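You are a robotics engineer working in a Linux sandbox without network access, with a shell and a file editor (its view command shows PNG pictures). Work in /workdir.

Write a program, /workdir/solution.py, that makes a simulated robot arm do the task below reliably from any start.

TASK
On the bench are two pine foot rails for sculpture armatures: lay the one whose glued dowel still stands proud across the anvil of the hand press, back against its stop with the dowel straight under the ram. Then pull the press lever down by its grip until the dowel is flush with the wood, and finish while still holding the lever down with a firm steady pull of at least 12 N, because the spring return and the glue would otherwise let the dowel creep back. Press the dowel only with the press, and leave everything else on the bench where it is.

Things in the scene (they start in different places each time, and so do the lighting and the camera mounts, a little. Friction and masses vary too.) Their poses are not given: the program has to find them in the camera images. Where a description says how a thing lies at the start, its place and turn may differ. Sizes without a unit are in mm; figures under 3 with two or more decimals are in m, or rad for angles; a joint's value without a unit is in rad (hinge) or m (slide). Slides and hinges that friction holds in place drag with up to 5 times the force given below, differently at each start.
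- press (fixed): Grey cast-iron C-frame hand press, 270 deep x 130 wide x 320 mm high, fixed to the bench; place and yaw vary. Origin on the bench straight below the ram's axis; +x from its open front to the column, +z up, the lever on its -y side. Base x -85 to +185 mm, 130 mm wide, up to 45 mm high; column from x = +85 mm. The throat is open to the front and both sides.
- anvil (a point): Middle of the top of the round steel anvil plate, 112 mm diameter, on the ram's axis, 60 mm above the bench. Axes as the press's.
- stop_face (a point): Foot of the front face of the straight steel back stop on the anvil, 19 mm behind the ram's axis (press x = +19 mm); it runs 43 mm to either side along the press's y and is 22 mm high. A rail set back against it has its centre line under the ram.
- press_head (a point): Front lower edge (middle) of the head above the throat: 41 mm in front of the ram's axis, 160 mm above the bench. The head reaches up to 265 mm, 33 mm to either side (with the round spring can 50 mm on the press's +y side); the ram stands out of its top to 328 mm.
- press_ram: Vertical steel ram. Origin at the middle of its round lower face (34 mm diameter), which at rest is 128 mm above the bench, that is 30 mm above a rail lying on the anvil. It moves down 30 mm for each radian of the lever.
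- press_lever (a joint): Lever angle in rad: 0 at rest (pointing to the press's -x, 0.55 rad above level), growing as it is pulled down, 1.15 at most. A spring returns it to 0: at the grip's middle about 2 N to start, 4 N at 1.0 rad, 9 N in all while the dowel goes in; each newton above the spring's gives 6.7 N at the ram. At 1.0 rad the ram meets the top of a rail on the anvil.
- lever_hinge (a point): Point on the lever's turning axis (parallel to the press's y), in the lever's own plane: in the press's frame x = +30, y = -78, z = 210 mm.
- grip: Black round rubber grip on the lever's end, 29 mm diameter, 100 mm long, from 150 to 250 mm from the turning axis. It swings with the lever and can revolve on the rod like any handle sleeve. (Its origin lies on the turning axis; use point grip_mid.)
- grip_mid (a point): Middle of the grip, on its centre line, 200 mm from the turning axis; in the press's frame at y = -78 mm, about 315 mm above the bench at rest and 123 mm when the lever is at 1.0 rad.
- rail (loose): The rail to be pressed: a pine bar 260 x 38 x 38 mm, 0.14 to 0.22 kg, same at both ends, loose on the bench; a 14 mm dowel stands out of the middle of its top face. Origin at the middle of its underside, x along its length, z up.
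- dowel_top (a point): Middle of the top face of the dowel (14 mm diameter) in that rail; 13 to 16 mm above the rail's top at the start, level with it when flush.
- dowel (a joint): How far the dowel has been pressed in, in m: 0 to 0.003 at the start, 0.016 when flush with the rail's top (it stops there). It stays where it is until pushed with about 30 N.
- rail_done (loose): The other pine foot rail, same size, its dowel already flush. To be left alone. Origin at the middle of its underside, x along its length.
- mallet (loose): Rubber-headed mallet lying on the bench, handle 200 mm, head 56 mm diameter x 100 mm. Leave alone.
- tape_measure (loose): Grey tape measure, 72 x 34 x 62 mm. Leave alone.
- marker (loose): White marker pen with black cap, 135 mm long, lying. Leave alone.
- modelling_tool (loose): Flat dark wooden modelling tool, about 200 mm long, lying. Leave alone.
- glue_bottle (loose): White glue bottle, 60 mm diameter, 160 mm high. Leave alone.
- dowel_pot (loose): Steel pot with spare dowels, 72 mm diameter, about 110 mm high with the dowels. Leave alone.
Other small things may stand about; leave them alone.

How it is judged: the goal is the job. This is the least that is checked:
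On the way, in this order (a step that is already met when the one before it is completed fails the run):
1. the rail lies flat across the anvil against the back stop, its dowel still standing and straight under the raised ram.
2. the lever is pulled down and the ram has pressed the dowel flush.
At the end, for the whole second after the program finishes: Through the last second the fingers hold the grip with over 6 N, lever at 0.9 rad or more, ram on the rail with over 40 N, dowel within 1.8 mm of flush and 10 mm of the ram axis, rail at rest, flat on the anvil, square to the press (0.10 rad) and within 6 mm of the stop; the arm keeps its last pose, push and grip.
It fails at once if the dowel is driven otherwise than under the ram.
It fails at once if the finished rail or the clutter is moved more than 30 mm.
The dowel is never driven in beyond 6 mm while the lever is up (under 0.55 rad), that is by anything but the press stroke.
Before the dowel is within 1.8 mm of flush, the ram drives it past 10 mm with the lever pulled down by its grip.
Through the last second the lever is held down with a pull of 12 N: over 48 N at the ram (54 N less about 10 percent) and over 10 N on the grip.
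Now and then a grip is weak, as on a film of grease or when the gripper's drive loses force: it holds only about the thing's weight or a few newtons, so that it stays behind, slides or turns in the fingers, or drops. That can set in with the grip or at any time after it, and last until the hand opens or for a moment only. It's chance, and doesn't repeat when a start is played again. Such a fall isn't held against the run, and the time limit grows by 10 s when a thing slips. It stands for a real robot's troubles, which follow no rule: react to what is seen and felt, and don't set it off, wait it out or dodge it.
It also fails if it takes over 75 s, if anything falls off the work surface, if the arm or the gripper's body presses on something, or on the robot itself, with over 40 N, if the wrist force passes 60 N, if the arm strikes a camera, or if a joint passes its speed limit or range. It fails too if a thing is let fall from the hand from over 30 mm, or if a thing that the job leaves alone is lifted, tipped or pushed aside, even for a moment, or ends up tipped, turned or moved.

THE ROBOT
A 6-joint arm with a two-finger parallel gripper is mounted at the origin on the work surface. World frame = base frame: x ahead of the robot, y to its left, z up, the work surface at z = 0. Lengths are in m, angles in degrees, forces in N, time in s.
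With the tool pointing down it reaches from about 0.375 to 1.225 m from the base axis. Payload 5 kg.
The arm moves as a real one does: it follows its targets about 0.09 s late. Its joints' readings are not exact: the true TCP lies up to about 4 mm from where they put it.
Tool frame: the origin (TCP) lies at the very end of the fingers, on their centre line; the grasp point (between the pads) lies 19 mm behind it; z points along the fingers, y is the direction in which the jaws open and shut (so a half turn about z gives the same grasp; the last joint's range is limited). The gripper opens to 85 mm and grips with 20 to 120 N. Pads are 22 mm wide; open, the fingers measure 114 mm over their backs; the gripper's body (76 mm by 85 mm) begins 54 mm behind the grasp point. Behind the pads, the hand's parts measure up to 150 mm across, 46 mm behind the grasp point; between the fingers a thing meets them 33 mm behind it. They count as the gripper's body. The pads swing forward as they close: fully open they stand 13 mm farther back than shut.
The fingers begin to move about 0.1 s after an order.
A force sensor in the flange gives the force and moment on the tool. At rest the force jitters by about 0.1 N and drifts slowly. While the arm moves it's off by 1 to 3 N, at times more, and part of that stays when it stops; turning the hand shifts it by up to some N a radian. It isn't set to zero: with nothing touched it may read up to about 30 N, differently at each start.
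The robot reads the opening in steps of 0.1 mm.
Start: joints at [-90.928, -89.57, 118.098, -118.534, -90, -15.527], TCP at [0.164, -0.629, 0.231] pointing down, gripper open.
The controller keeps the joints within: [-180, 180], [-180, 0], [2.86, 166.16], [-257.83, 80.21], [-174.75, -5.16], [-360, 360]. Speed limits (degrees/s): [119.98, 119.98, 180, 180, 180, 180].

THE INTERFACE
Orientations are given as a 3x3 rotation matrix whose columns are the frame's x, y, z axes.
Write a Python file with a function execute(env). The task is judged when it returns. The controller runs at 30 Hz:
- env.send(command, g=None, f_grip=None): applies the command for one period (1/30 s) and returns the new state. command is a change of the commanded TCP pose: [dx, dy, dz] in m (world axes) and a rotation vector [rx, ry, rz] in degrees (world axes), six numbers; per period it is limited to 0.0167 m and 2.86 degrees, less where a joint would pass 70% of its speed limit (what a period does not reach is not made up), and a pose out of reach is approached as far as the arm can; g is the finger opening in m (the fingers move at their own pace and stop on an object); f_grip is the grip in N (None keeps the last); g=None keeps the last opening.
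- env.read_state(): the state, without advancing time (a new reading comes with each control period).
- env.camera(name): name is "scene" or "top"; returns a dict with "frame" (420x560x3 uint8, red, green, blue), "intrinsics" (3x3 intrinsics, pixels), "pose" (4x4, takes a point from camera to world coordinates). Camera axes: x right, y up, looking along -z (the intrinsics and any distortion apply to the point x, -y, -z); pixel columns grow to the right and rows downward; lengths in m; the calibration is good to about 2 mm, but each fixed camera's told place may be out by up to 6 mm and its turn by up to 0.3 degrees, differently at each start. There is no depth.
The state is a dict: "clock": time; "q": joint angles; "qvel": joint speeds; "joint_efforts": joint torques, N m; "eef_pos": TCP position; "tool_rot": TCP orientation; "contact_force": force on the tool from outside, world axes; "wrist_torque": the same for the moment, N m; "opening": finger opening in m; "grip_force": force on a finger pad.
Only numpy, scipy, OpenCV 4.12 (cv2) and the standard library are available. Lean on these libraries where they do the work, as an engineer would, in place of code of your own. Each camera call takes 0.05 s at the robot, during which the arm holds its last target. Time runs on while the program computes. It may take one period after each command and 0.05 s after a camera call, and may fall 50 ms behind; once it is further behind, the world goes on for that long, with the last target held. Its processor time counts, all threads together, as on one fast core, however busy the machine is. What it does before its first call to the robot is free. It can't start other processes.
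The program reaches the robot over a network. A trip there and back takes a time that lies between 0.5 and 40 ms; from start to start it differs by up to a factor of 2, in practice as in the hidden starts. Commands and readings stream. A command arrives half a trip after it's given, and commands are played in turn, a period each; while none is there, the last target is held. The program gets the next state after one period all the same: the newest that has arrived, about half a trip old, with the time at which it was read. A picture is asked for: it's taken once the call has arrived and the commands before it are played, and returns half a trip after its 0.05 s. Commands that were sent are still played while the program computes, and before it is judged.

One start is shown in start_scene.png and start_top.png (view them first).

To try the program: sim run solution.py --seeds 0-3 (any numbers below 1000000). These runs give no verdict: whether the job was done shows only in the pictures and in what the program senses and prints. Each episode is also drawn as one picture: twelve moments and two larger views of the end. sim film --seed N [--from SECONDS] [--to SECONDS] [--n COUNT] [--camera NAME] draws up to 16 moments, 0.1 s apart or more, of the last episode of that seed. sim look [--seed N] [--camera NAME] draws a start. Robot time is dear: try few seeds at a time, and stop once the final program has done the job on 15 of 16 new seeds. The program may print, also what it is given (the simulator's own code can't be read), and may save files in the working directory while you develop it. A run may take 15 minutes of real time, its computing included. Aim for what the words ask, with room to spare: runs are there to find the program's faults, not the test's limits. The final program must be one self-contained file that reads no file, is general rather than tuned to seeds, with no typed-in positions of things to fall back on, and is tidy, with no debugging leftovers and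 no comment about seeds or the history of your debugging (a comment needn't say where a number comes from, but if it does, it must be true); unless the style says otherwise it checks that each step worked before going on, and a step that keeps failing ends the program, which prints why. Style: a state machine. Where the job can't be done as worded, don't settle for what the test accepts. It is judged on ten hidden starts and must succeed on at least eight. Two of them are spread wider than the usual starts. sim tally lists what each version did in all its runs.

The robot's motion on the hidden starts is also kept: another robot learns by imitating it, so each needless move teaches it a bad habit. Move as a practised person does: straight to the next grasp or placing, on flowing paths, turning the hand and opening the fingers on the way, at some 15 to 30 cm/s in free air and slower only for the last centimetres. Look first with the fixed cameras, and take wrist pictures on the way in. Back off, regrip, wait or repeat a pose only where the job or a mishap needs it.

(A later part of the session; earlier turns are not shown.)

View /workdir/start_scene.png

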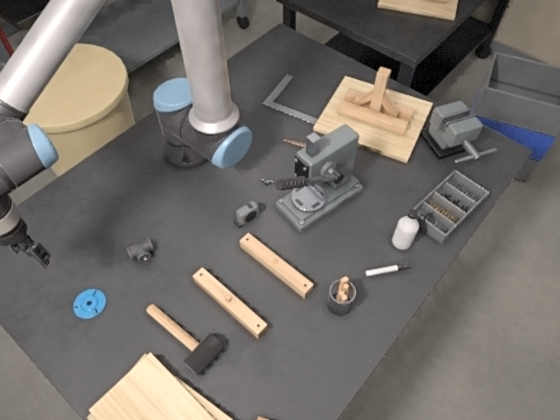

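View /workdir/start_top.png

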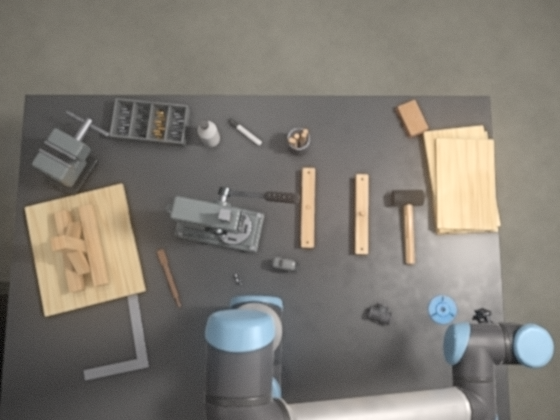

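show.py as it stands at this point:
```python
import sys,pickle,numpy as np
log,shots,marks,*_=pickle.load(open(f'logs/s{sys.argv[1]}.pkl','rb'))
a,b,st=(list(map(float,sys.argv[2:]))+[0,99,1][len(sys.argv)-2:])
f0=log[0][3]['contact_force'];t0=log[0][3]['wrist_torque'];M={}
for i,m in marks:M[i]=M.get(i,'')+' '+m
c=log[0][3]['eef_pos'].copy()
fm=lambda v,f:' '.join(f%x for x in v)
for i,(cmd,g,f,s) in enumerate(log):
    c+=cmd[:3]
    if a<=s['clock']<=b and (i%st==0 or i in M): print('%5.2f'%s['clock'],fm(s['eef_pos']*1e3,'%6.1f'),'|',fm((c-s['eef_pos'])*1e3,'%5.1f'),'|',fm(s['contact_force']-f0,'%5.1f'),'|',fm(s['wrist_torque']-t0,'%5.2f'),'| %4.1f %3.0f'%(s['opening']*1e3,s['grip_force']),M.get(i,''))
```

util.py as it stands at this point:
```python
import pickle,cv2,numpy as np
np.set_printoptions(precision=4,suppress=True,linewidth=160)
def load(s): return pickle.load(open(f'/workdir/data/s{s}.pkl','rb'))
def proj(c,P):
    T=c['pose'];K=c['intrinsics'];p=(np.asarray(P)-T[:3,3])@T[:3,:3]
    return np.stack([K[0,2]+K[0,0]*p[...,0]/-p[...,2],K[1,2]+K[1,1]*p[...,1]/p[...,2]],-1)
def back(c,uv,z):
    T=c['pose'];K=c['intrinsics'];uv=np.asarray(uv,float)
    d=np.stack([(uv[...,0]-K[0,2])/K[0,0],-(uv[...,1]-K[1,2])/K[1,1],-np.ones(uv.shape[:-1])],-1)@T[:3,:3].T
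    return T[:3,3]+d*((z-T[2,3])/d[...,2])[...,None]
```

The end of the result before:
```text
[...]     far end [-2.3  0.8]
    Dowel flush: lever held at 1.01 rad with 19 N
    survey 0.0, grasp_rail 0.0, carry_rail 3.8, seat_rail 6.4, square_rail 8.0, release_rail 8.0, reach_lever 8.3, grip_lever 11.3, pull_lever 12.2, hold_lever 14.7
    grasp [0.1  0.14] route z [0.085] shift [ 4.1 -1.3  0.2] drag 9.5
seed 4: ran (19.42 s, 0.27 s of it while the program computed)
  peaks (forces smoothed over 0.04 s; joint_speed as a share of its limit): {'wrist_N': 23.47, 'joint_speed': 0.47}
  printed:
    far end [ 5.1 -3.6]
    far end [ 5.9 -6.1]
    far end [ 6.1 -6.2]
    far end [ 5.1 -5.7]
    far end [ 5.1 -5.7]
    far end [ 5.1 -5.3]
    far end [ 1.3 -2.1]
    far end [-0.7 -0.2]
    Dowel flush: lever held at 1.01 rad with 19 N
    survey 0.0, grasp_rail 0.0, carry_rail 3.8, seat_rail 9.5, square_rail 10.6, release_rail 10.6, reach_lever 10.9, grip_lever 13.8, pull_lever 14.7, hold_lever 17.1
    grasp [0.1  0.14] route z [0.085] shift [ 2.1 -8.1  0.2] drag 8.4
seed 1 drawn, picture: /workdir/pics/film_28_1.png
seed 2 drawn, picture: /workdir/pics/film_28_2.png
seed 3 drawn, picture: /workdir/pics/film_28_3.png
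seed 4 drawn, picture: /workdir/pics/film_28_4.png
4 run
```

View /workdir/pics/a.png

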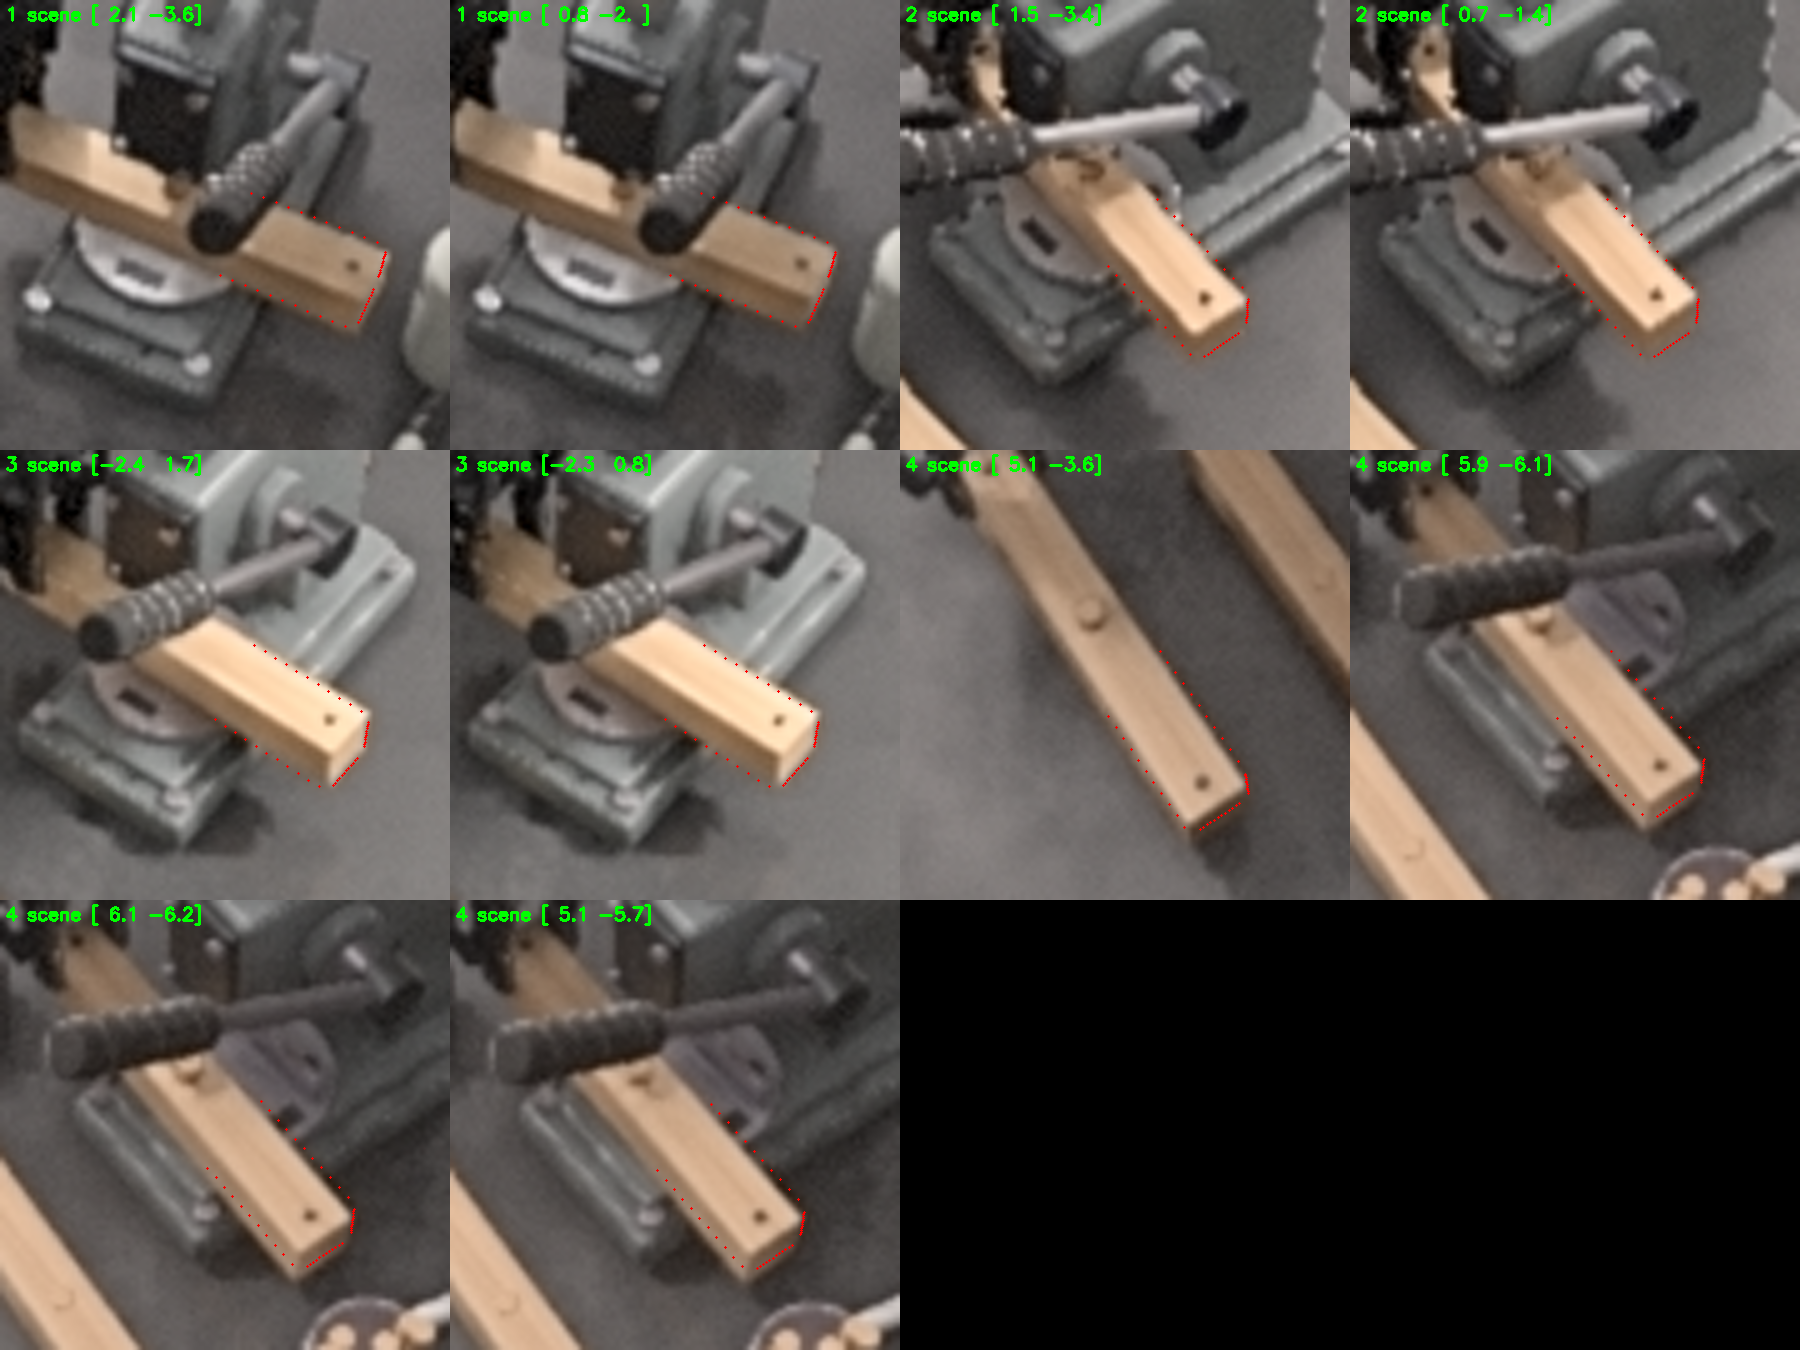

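```bash
cd /workdir; python3 show.py 4 3.4 7.3; python3 show.py 4 10 10.9; cat > mom.py <<'E'
from util import *
import sys
for s in sys.argv[1:]:
    log,shots,marks,fe=pickle.load(open(f'logs/s{s}.pkl','rb'))
    S=[l[3] for l in log];P=np.array([s['eef_pos'] for s in S]);T=np.array([s['wrist_torque'] for s in S]);R=np.array([s['tool_rot'] for s in S])
    M={m:i for i,m in marks[::-1]};a,b=M['carry_rail'],M.get('seat_rail',len(S))
    def hm(i):
        p=[P[i-k-2:i-k+1].mean(0) for k in range(3)]
        return -(T[i-3:i].mean(0)@R[i-1][:,1]+.27*(p[0]-2*p[1]+p[2])@R[i-1][:,0]*900)
    e=hm(a-14);print(s,' '.join('%d'%round(100*(hm(i)-e)) for i in range(a,min(b,a+100))))
E
python3 mom.py 0 1 2 3 4
```

```text
 3.40  384.0 -270.5   17.0 |   0.0  -0.0   0.1 |   3.7  -1.2   0.4 |  0.05  0.19 -0.09 | 58.0   0 
 3.43  384.0 -270.6   17.0 |   0.0  -0.0   0.1 |   3.6  -1.4   0.4 |  0.05  0.18 -0.08 | 58.0   0 
 3.47  384.0 -270.6   17.0 |  -0.0  -0.0   0.1 |   3.7  -1.2   0.4 |  0.05  0.18 -0.09 | 56.7   0 
 3.50  384.0 -270.6   17.0 |   0.0  -0.0   0.1 |   3.8  -1.3   0.5 |  0.06  0.17 -0.08 | 54.4   0 
 3.53  384.0 -270.6   17.0 |   0.0  -0.0   0.0 |   3.5  -1.2   0.5 |  0.06  0.18 -0.06 | 52.1   0 
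 3.57  384.0 -270.6   17.0 |  -0.0  -0.0   0.0 |   3.8  -1.1   0.7 |  0.05  0.17 -0.07 | 49.8   0 
 3.60  384.0 -270.6   17.0 |  -0.0  -0.0   0.0 |   3.9  -1.3   0.5 |  0.05  0.18 -0.09 | 47.5   0 
 3.63  384.0 -270.6   17.0 |   0.0   0.0   0.0 |   3.8  -1.5   0.5 |  0.04  0.17 -0.07 | 45.1   0 
 3.67  384.0 -270.6   17.0 |  -0.0   0.0   0.0 |   3.6  -1.3   0.3 |  0.04  0.17 -0.08 | 42.8   0 
 3.70  384.0 -270.6   17.0 |  -0.0  -0.0   0.0 |   3.8  -1.1   0.7 |  0.08  0.15 -0.08 | 40.5   0 
 3.73  384.0 -270.6   17.0 |   0.0  -0.0   0.0 |   3.6  -1.4   1.2 |  0.16  0.12 -0.06 | 38.1   0 
 3.77  384.1 -270.8   17.2 |  -0.1   0.2  -0.2 |  -0.4   1.2  23.6 |  0.51  0.38  0.07 | 36.7  69 
 3.80  384.3 -271.1   17.4 |  -0.3   0.5  -0.3 |   2.3  -0.7   7.6 |  0.22  0.26 -0.04 | 36.3  89  carry_rail
 3.83  384.3 -271.1   17.4 |  -0.3   0.5  -0.3 |   2.6  -0.6   9.2 |  0.10  0.11 -0.05 | 36.3  89 
 3.87  384.3 -271.0   17.4 |  -0.3   0.4   0.0 |   3.4  -1.5   7.1 | -0.06 -0.01 -0.06 | 36.3  89 
 3.90  384.3 -271.0   17.4 |  -0.3   0.4   0.6 |   4.1  -1.6   3.1 | -0.12 -0.10 -0.12 | 36.3  89 
 3.93  384.1 -270.9   17.5 |  -0.1   0.3   1.6 |   3.6  -1.3  -0.9 |  0.01  0.24 -0.10 | 36.3  89 
 3.97  384.0 -270.7   17.7 |  -0.0   0.1   2.9 |   3.3  -1.3  -1.5 |  0.06  0.28 -0.10 | 36.3  89 
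 4.00  384.0 -270.5   18.3 |   0.0  -0.1   4.6 |   3.2  -1.6  -2.0 |  0.06  0.30 -0.09 | 36.3  89 
 4.03  383.9 -270.4   19.4 |   0.1  -0.2   6.6 |   3.3  -1.4  -2.3 |  0.04  0.27 -0.09 | 36.9  58 
 4.07  383.8 -270.4   21.1 |   0.2  -0.2   8.7 |   2.9  -1.1  -2.7 |  0.06  0.26 -0.08 | 37.0  50 
 4.10  383.8 -270.4   23.4 |   0.2  -0.2  10.6 |   3.3  -1.5  -2.8 |  0.07  0.27 -0.08 | 37.0  49 
 4.13  383.8 -270.3   26.4 |   0.2  -0.3  12.4 |   3.5  -1.9  -2.7 |  0.07  0.25 -0.08 | 37.0  48 
 4.17  383.8 -270.4   30.1 |   0.2  -0.2  13.8 |   2.8  -2.7  -1.9 |  0.05  0.26 -0.08 | 37.0  48 
 4.20  383.8 -270.3   34.2 |   0.2  -0.2  14.8 |   3.8  -1.8  -2.2 |  0.06  0.23 -0.08 | 37.0  48 
 4.23  383.8 -270.4   38.8 |   0.2  -0.2  15.6 |   3.6  -1.6  -3.3 |  0.15  0.53 -0.07 | 36.1  94 
 4.27  383.9 -270.4   43.8 |   0.1  -0.2  10.6 |   3.0  -1.4  -3.6 |  0.11  0.48 -0.06 | 36.1  94 
 4.30  383.9 -270.5   48.5 |   0.1  -0.1   5.9 |   3.7  -1.5  -0.5 |  0.09  0.32 -0.07 | 36.1  94 
 4.33  384.1 -270.7   51.7 |  -0.1   0.1   2.7 |   3.7  -1.2   0.0 |  0.08  0.35 -0.08 | 36.1  94 
 4.37  384.2 -270.8   53.4 |  -0.2   0.2   1.0 |   3.4  -1.3  -0.8 |  0.08  0.38 -0.08 | 36.1  94 
 4.40  384.1 -270.8   54.1 |  -0.1   0.2   0.3 |   3.1  -1.3  -1.1 |  0.11  0.42 -0.08 | 36.1  94 
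 4.43  384.1 -270.7   54.3 |  -0.1   0.1   0.1 |   3.3  -1.3  -1.6 |  0.13  0.45 -0.08 | 36.1  94 
 4.47  384.0 -270.7   54.4 |  -0.0   0.1  -0.0 |   3.2  -1.0  -2.1 |  0.13  0.47 -0.08 | 36.1  94 
 4.50  384.0 -270.5   54.3 |   0.1  -0.1   0.0 |   3.3  -1.1  -2.2 |  0.13  0.45 -0.07 | 36.1  94 
 4.60  383.9 -270.5   54.3 |   0.1  -0.1   0.1 |   3.1  -1.1  -2.2 |  0.13  0.45 -0.07 | 36.1  94 
 4.63  383.9 -270.5   54.3 |   0.1  -0.1   0.2 |   3.3  -1.1  -1.8 |  0.12  0.45 -0.08 | 36.1  94 
 4.67  383.9 -270.5   54.3 |   0.1  -0.1   0.5 |   3.2  -1.2  -2.2 |  0.12  0.47 -0.07 | 36.1  94 
 4.70  383.9 -270.4   54.3 |   0.1  -0.2   1.1 |   3.4  -1.3  -2.0 |  0.13  0.46 -0.08 | 36.1  94 
 4.73  383.9 -270.4   54.5 |   0.1  -0.2   1.9 |   3.4  -1.1  -2.2 |  0.12  0.47 -0.08 | 36.1  94 
 4.77  383.9 -270.4   54.8 |   0.2  -0.2   3.2 |   3.3  -1.6  -2.1 |  0.10  0.47 -0.10 | 36.1  94 
 4.80  383.8 -270.3   55.5 |   0.2  -0.3   4.8 |   3.4  -1.7  -2.3 |  0.11  0.49 -0.07 | 36.1  94 
 4.83  383.8 -270.3   56.6 |   0.2  -0.2   6.7 |   3.6  -1.1  -2.2 |  0.12  0.48 -0.07 | 36.1  94 
 4.87  383.8 -270.3   58.3 |   0.2  -0.3   8.7 |   3.8  -0.5  -2.4 |  0.13  0.49 -0.08 | 36.1  94 
 4.90  383.7 -270.3   60.6 |   0.3  -0.3  10.7 |   3.8  -1.1  -3.2 |  0.14  0.48 -0.07 | 36.1  94 
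 4.93  383.7 -270.3   63.6 |   0.3  -0.2  12.4 |   2.8  -1.1  -2.7 |  0.13  0.51 -0.07 | 36.1  94 
 4.97  383.8 -270.3   67.2 |   0.4   0.3  13.5 |   2.6  -1.1  -2.9 |  0.11  0.49 -0.08 | 36.1  94 
 5.00  383.8 -270.2   71.4 |   0.5   1.1  14.0 |   3.3  -1.0  -2.5 |  0.09  0.48 -0.09 | 36.1  94 
 5.03  383.9 -269.9   75.9 |   0.7   2.5  13.8 |   2.9  -1.4  -2.4 |  0.05  0.47 -0.09 | 36.1  94 
 5.07  384.1 -269.4   80.4 |   1.0   4.5  12.9 |   2.8  -1.1  -2.5 |  0.00  0.48 -0.10 | 36.1  94 
 5.10  384.3 -268.4   85.0 |   1.4   7.2  11.3 |   3.4  -1.6  -1.9 | -0.05  0.46 -0.12 | 36.1  94 
 5.13  384.8 -266.7   89.1 |   1.9  10.1   9.4 |   3.3  -2.0  -1.1 | -0.10  0.45 -0.12 | 36.1  94 
 5.17  385.3 -264.0   92.7 |   2.4  13.3   7.4 |   3.5  -2.6  -1.3 | -0.13  0.45 -0.14 | 36.1  94 
 5.20  386.1 -260.4   95.8 |   2.9  16.3   5.4 |   3.0  -3.3  -1.3 | -0.16  0.45 -0.13 | 36.1  94 
 5.23  387.0 -255.7   98.0 |   3.4  18.9   3.6 |   3.5  -3.4  -1.8 | -0.15  0.46 -0.13 | 36.1  94 
 5.27  388.1 -250.1   99.8 |   3.7  21.1   2.2 |   3.8  -3.2  -0.7 | -0.12  0.45 -0.13 | 36.1  94 
 5.30  389.4 -243.6  100.9 |   4.0  22.6   1.2 |   3.1  -2.0  -1.1 | -0.06  0.46 -0.11 | 36.1  94 
 5.33  390.6 -236.3  101.4 |   4.3  23.5   0.7 |   3.2  -2.8  -1.3 |  0.00  0.48 -0.10 | 36.1  94 
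 5.37  392.0 -228.6  101.7 |   4.4  24.0   0.3 |   1.9  -1.4  -1.4 |  0.03  0.45 -0.10 | 36.1  94 
 5.40  393.5 -220.7  101.9 |   4.5  24.3   0.2 |   2.9  -1.8  -1.8 |  0.08  0.46 -0.08 | 36.1  94 
 5.43  395.0 -212.6  101.9 |   4.5  24.4   0.1 |   2.4  -1.4  -2.5 |  0.09  0.46 -0.08 | 36.1  94 
 5.47  396.5 -204.4  102.0 |   4.5  24.4   0.1 |   2.6  -1.9  -2.3 |  0.11  0.45 -0.08 | 36.1  94 
 5.50  398.0 -196.2  101.9 |   4.6  24.3   0.2 |   3.3  -1.6  -2.0 |  0.10  0.46 -0.08 | 36.1  94 
 5.53  399.6 -188.0  101.9 |   4.6  24.4   0.1 |   3.4  -1.4  -2.9 |  0.11  0.46 -0.08 | 36.1  94 
 5.57  401.1 -179.8  101.9 |   4.6  24.4   0.2 |   3.8  -0.9  -1.2 |  0.10  0.45 -0.08 | 36.1  94 
 5.60  402.7 -171.7  102.0 |   4.5  24.4   0.1 |   3.8  -1.0  -1.6 |  0.10  0.45 -0.08 | 36.1  94 
 5.63  404.2 -163.4  101.9 |   4.6  24.3   0.1 |   3.9  -1.1  -1.6 |  0.10  0.44 -0.07 | 36.1  94 
 5.67  405.7 -155.2  101.9 |   4.6  24.3   0.2 |   3.7  -2.1  -1.2 |  0.10  0.45 -0.07 | 36.1  94 
 5.70  407.3 -147.0  101.9 |   4.6  24.2   0.1 |   3.9  -2.1  -0.6 |  0.10  0.45 -0.06 | 36.1  94 
 5.73  408.8 -138.9  101.9 |   4.5  23.9   0.0 |   4.2  -2.0  -0.9 |  0.11  0.45 -0.06 | 36.1  94 
 5.77  410.3 -130.7  101.8 |   4.5  23.4  -0.1 |   3.4  -1.9  -1.1 |  0.12  0.45 -0.08 | 36.1  94 
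 5.80  411.8 -122.7  101.7 |   4.4  22.7  -0.3 |   3.8  -1.4  -0.6 |  0.13  0.46 -0.07 | 36.1  94 
 5.83  413.3 -114.9  101.7 |   4.2  21.8  -0.6 |   3.2  -2.0  -1.4 |  0.15  0.44 -0.06 | 36.1  94 
 5.87  414.7 -107.4  101.5 |   4.1  20.5  -1.0 |   3.1  -1.6  -1.9 |  0.18  0.43 -0.05 | 36.1  94 
 5.90  416.1 -100.2  101.2 |   3.8  19.2  -1.4 |   2.8  -1.4  -1.5 |  0.20  0.44 -0.05 | 36.1  94 
 5.93  417.4  -93.4  100.7 |   3.7  17.8  -1.8 |   3.1  -1.3  -2.1 |  0.21  0.45 -0.06 | 36.1  94 
 5.97  418.7  -87.1  100.1 |   3.5  16.5  -2.2 |   3.8  -1.3  -2.2 |  0.20  0.42 -0.05 | 36.1  94 
 6.00  419.8  -81.3   99.4 |   3.3  15.3  -2.6 |   3.2  -1.6  -1.8 |  0.20  0.44 -0.06 | 36.1  94 
 6.03  421.0  -75.9   98.6 |   3.2  14.5  -2.9 |   3.7  -1.5  -2.0 |  0.18  0.43 -0.07 | 36.1  94 
 6.07  422.0  -70.8   97.6 |   3.1  13.8  -3.1 |   3.7  -1.3  -1.9 |  0.15  0.44 -0.05 | 36.1  94 
 6.10  423.0  -66.0   96.6 |   3.1  13.5  -3.2 |   3.1  -0.8  -1.5 |  0.15  0.45 -0.07 | 36.1  94 
 6.13  424.0  -61.3   95.5 |   3.0  13.2  -3.3 |   3.3  -1.1  -2.3 |  0.13  0.45 -0.07 | 36.1  94 
 6.17  425.0  -56.8   94.3 |   3.0  13.1  -3.3 |   3.2  -1.3  -2.4 |  0.10  0.45 -0.07 | 36.1  94 
 6.20  426.0  -52.4   93.2 |   3.0  13.1  -3.3 |   3.5  -0.7  -1.3 |  0.11  0.46 -0.08 | 36.1  94 
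 6.23  427.0  -48.0   92.1 |   3.0  12.9  -3.2 |   3.2  -1.6  -1.7 |  0.10  0.47 -0.07 | 36.1  94 
 6.27  427.9  -43.5   90.9 |   2.9  12.6  -3.1 |   3.0  -1.9  -2.0 |  0.10  0.45 -0.07 | 36.1  94 
 6.30  428.9  -39.2   89.8 |   2.9  12.2  -2.9 |   2.7  -1.7  -1.5 |  0.12  0.46 -0.08 | 36.1  94 
 6.33  429.9  -35.1   88.7 |   2.7  11.6  -2.7 |   2.3  -2.0   0.5 | -0.13  0.01 -0.20 | 36.1  95 
 6.37  430.9  -31.1   87.9 |   2.3  10.9  -2.5 |   2.7  -2.0   2.7 | -0.27 -0.34 -0.24 | 36.1  95 
 6.40  431.9  -27.4   87.1 |   1.3   7.1  -1.7 |   3.7  -2.8   4.2 | -0.39 -0.62 -0.31 | 36.1  95 
 6.43  432.7  -24.2   86.5 |   0.5   4.0  -1.1 |   3.0  -1.1   4.1 | -0.23 -0.89 -0.30 | 36.1  95 
 6.47  433.2  -22.2   86.1 |  -0.0   2.0  -0.7 |   3.1  -1.8   5.0 | -0.34 -0.97 -0.33 | 36.1  95 
 6.50  433.5  -21.3   86.0 |  -0.3   1.0  -0.6 |   3.0  -1.9   5.8 | -0.45 -0.96 -0.35 | 36.1  95 
 6.53  433.7  -20.8   86.0 |  -0.5   0.6  -0.6 |   2.9  -2.6   6.2 | -0.50 -0.91 -0.37 | 36.1  95 
 6.57  433.8  -20.6   85.9 |  -0.5   0.4  -0.6 |   2.5  -2.5   6.5 | -0.52 -0.87 -0.36 | 36.1  95 
 6.60  433.8  -20.5   85.9 |  -0.6   0.3  -0.6 |   2.4  -2.5   6.7 | -0.49 -0.82 -0.35 | 36.1  95 
 6.63  433.8  -20.5   85.9 |  -0.6   0.3  -0.5 |   2.0  -2.9   6.7 | -0.48 -0.78 -0.33 | 36.1  95 
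 6.74  433.8  -20.6   85.9 |  -0.6   0.3  -0.5 |   2.1  -2.4   6.7 | -0.39 -0.77 -0.27 | 36.1  95 
 6.78  433.8  -20.6   85.9 |  -0.6   0.3  -0.6 |   2.0  -2.3   6.6 | -0.38 -0.77 -0.26 | 36.1  95 
 6.81  433.8  -20.6   85.9 |  -0.6   0.3  -0.5 |   2.1  -2.4   6.6 | -0.37 -0.78 -0.28 | 36.1  95 
 6.84  433.8  -20.6   85.9 |  -0.6   0.3  -0.5 |   2.3  -2.3   6.4 | -0.37 -0.78 -0.26 | 36.1  95 
 6.88  433.8  -20.6   85.9 |  -0.6   0.3  -0.6 |   2.4  -2.3   6.5 | -0.36 -0.80 -0.25 | 36.1  95 
 6.91  433.9  -20.6   85.9 |  -0.6   0.3  -0.6 |   2.1  -2.2   6.5 | -0.35 -0.80 -0.25 | 36.1  95 
 6.94  433.8  -20.5   85.9 |  -0.6   0.3  -0.5 |   2.2  -2.3   6.7 | -0.35 -0.79 -0.23 | 36.1  95 
 6.97  433.9  -20.6   86.0 |  -0.6   0.4  -0.6 |   2.3  -2.5   6.6 | -0.34 -0.80 -0.24 | 36.1  95 
 7.01  433.9  -20.6   85.9 |  -0.6   0.3  -0.6 |   2.4  -2.2   6.6 | -0.35 -0.81 -0.24 | 36.1  95 
 7.11  433.8  -20.6   85.9 |  -0.6   0.3  -0.6 |   2.2  -2.4   6.7 | -0.33 -0.83 -0.24 | 36.1  95 
 7.14  433.8  -20.5   85.9 |  -0.6   0.4  -0.6 |   2.4  -2.2   6.6 | -0.34 -0.81 -0.23 | 36.1  95 
 7.17  433.8  -20.5   85.9 |  -0.6   0.5  -0.6 |   2.2  -2.2   6.7 | -0.33 -0.82 -0.24 | 36.1  95 
 7.21  433.8  -20.5   85.9 |  -0.5   0.8  -0.7 |   2.0  -2.8   6.8 | -0.43 -0.73 -0.29 | 36.1  95 
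 7.24  433.9  -20.4   85.9 |  -0.4   1.1  -0.8 |   2.4  -3.0   6.7 | -0.55 -0.84 -0.35 | 36.1  95 
 7.28  433.9  -20.3   85.9 |  -0.4   1.6  -0.9 |   2.6  -3.3   6.8 | -0.60 -0.92 -0.38 | 36.1  95 
10.03  442.4   16.4   84.9 |  -0.7   1.8  -0.9 |   2.8  -3.6   8.1 | -0.92 -1.43 -0.47 | 36.1  95 
10.06  442.4   16.9   84.9 |  -0.6   1.8  -0.8 |   2.9  -3.3   7.8 | -0.91 -1.43 -0.47 | 36.1  95 
10.09  442.5   17.3   84.9 |  -0.7   1.8  -0.8 |   2.9  -3.5   7.9 | -0.91 -1.43 -0.46 | 36.1  95 
10.12  442.7   17.8   84.9 |  -0.7   1.8  -0.9 |   3.0  -3.4   8.1 | -0.93 -1.44 -0.46 | 36.1  95 
10.16  442.7   18.2   84.9 |  -0.7   1.8  -0.8 |   3.0  -3.4   8.0 | -0.92 -1.43 -0.48 | 36.1  95 
10.19  442.8   18.7   84.9 |  -0.7   1.8  -0.8 |   3.0  -3.2   8.1 | -0.94 -1.44 -0.46 | 36.1  95 
10.22  442.9   19.2   84.9 |  -0.7   1.8  -0.8 |   3.2  -3.2   8.1 | -0.93 -1.45 -0.47 | 36.1  95 
10.26  443.0   19.6   84.9 |  -0.6   1.8  -0.8 |   3.0  -3.4   8.0 | -0.95 -1.42 -0.46 | 36.1  95 
10.29  443.1   20.1   84.9 |  -0.6   1.8  -0.8 |   2.7  -3.5   8.2 | -0.95 -1.43 -0.46 | 36.1  95 
10.32  443.3   20.5   84.9 |  -0.7   1.8  -0.9 |   3.1  -3.6   7.7 | -0.95 -1.43 -0.46 | 36.1  95 
10.36  443.4   21.0   84.9 |  -0.7   1.8  -0.8 |   3.2  -3.5   7.6 | -0.95 -1.42 -0.45 | 36.1  95 
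10.39  443.5   21.4   84.9 |  -0.7   1.8  -0.8 |   3.1  -3.6   7.8 | -0.97 -1.44 -0.46 | 36.1  95 
10.43  443.6   21.9   84.9 |  -0.7   1.8  -0.8 |   3.0  -3.5   7.8 | -0.97 -1.42 -0.46 | 36.1  95 
10.46  443.6   22.3   84.9 |  -0.7   1.8  -0.8 |   2.8  -4.2   8.1 | -1.32 -1.37 -0.50 | 36.1  95 
10.49  443.7   22.6   84.9 |  -0.6   2.0  -0.8 |  -1.0 -11.6   7.1 | -2.65  0.14 -0.64 | 36.1  95 
10.53  443.7   23.1   84.8 |  -1.1  -0.5  -0.8 |   0.5 -12.0   6.7 | -3.33 -0.27 -1.12 | 36.1  95 
10.56  443.7   23.1   84.8 |  -1.0  -0.5  -1.6 |   1.8 -10.4   6.3 | -2.96 -0.45 -1.15 | 36.1  95 
10.59  443.6   22.8   84.7 |  -1.0  -0.2   0.5 |   2.5  -4.3   6.3 | -1.09 -0.87 -0.50 | 36.1  95 
10.69  443.1   22.4   85.1 |  -0.5   0.1   0.1 |   3.8  -2.6   2.3 | -0.39 -0.56 -0.17 | 36.1  95  square_rail release_rail
10.72  443.1   22.4   85.3 |  -0.4   0.2  -0.1 |   3.7  -2.4   1.9 | -0.32 -0.50 -0.15 | 36.1  95 
10.76  443.0   22.4   85.4 |  -0.4   0.2  -0.2 |   3.9  -2.2   1.8 | -0.30 -0.47 -0.15 | 36.1  95 
10.79  443.0   22.3   85.4 |  -0.4   0.2  -0.3 |   3.7  -2.5   1.1 | -0.33 -0.30 -0.17 | 37.6  27 
10.82  442.8   22.4   85.3 |  -0.2   0.1  -0.1 |   3.0  -1.5  -0.1 |  0.07  0.21 -0.06 | 42.1   0 
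10.86  442.7   22.5   85.2 |  -0.1   0.0  -0.0 |   3.1  -1.3   0.1 |  0.06  0.22 -0.06 | 46.9   0 
0 19 24 18 -2 -22 -18 -9 10 21 30 35 33 33 32 32 32 32 32 31 31 30 30 30 30 30 30 30 30 30 30 29 31 31 32 31 32 31 31 30 31 32 31 31 31 31 31 32 32 32 32 31 33 32 32 31 31 31 31 32 33 33 32 31 31 33 32 32 31 32 31 32 31 32 31 32 32 31 31 31 32 32 32
1 -13 -17 -10 -19 -25 -20 -6 10 19 26 29 29 29 28 28 28 28 28 28 28 29 28 28 28 27 27 26 27 27 28 28 27 27 28 28 28 27 27 28 27 28 27 27 27 28 28 27 27 28 28 27 27 28 28 28 28 29 28 28 28 28 28 28 28 28 27 28 27 28 27 27 28 28 28 28 28 28 27 28 27 28 28 28 28 28 28 28 27 28 27 28 27 27 28 28 29 28 28 28
2 20 25 26 -3 -22 -22 -13 7 20 28 33 31 32 31 31 30 30 30 30 29 30 30 30 29 28 28 28 29 28 28 28 30 29 30 30 30 30 30 30 29 29 29 30 29 30 29 29 29 28 28 28 30 31 31 30 30 29 31 30 30 30 31 31 30 31 30 30 29 30 30 30 30 30 30 30 30 30 29 30
3 1 -1 -2 -13 -23 -20 -12 6 19 26 31 29 30 29 30 29 30 29 29 29 29 28 28 28 27 27 27 27 27 27 27 27 28 29 29 29 28 29 28 29 28 29 28 29 29 29 28 28 27 27 28 28 27 27 28 28 28 28 28 28 28 28 29 29 29 28 28 28 27 29 28 29 28 27 27 28 29 28
4 5 11 13 -5 -20 -17 -7 6 6 5 4 3 4 3 13 21 25 23 21 25 25 28 27 27 25 27 27 28 27 28 27 28 27 28 28 28 27 26 26 25 24 24 24 24 25 26 26 26 26 27 26 26 25 27 26 26 24 26 26 27 26 26 26 26 27 26 26 26 26 26 26 26 27 27 26 8 -20 -58 -87 -108 -119 -122 -120 -116 -112 -107 -104 -104 -104 -105 -105 -106 -105 -106 -107 -108 -108 -105 -108 -113
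```

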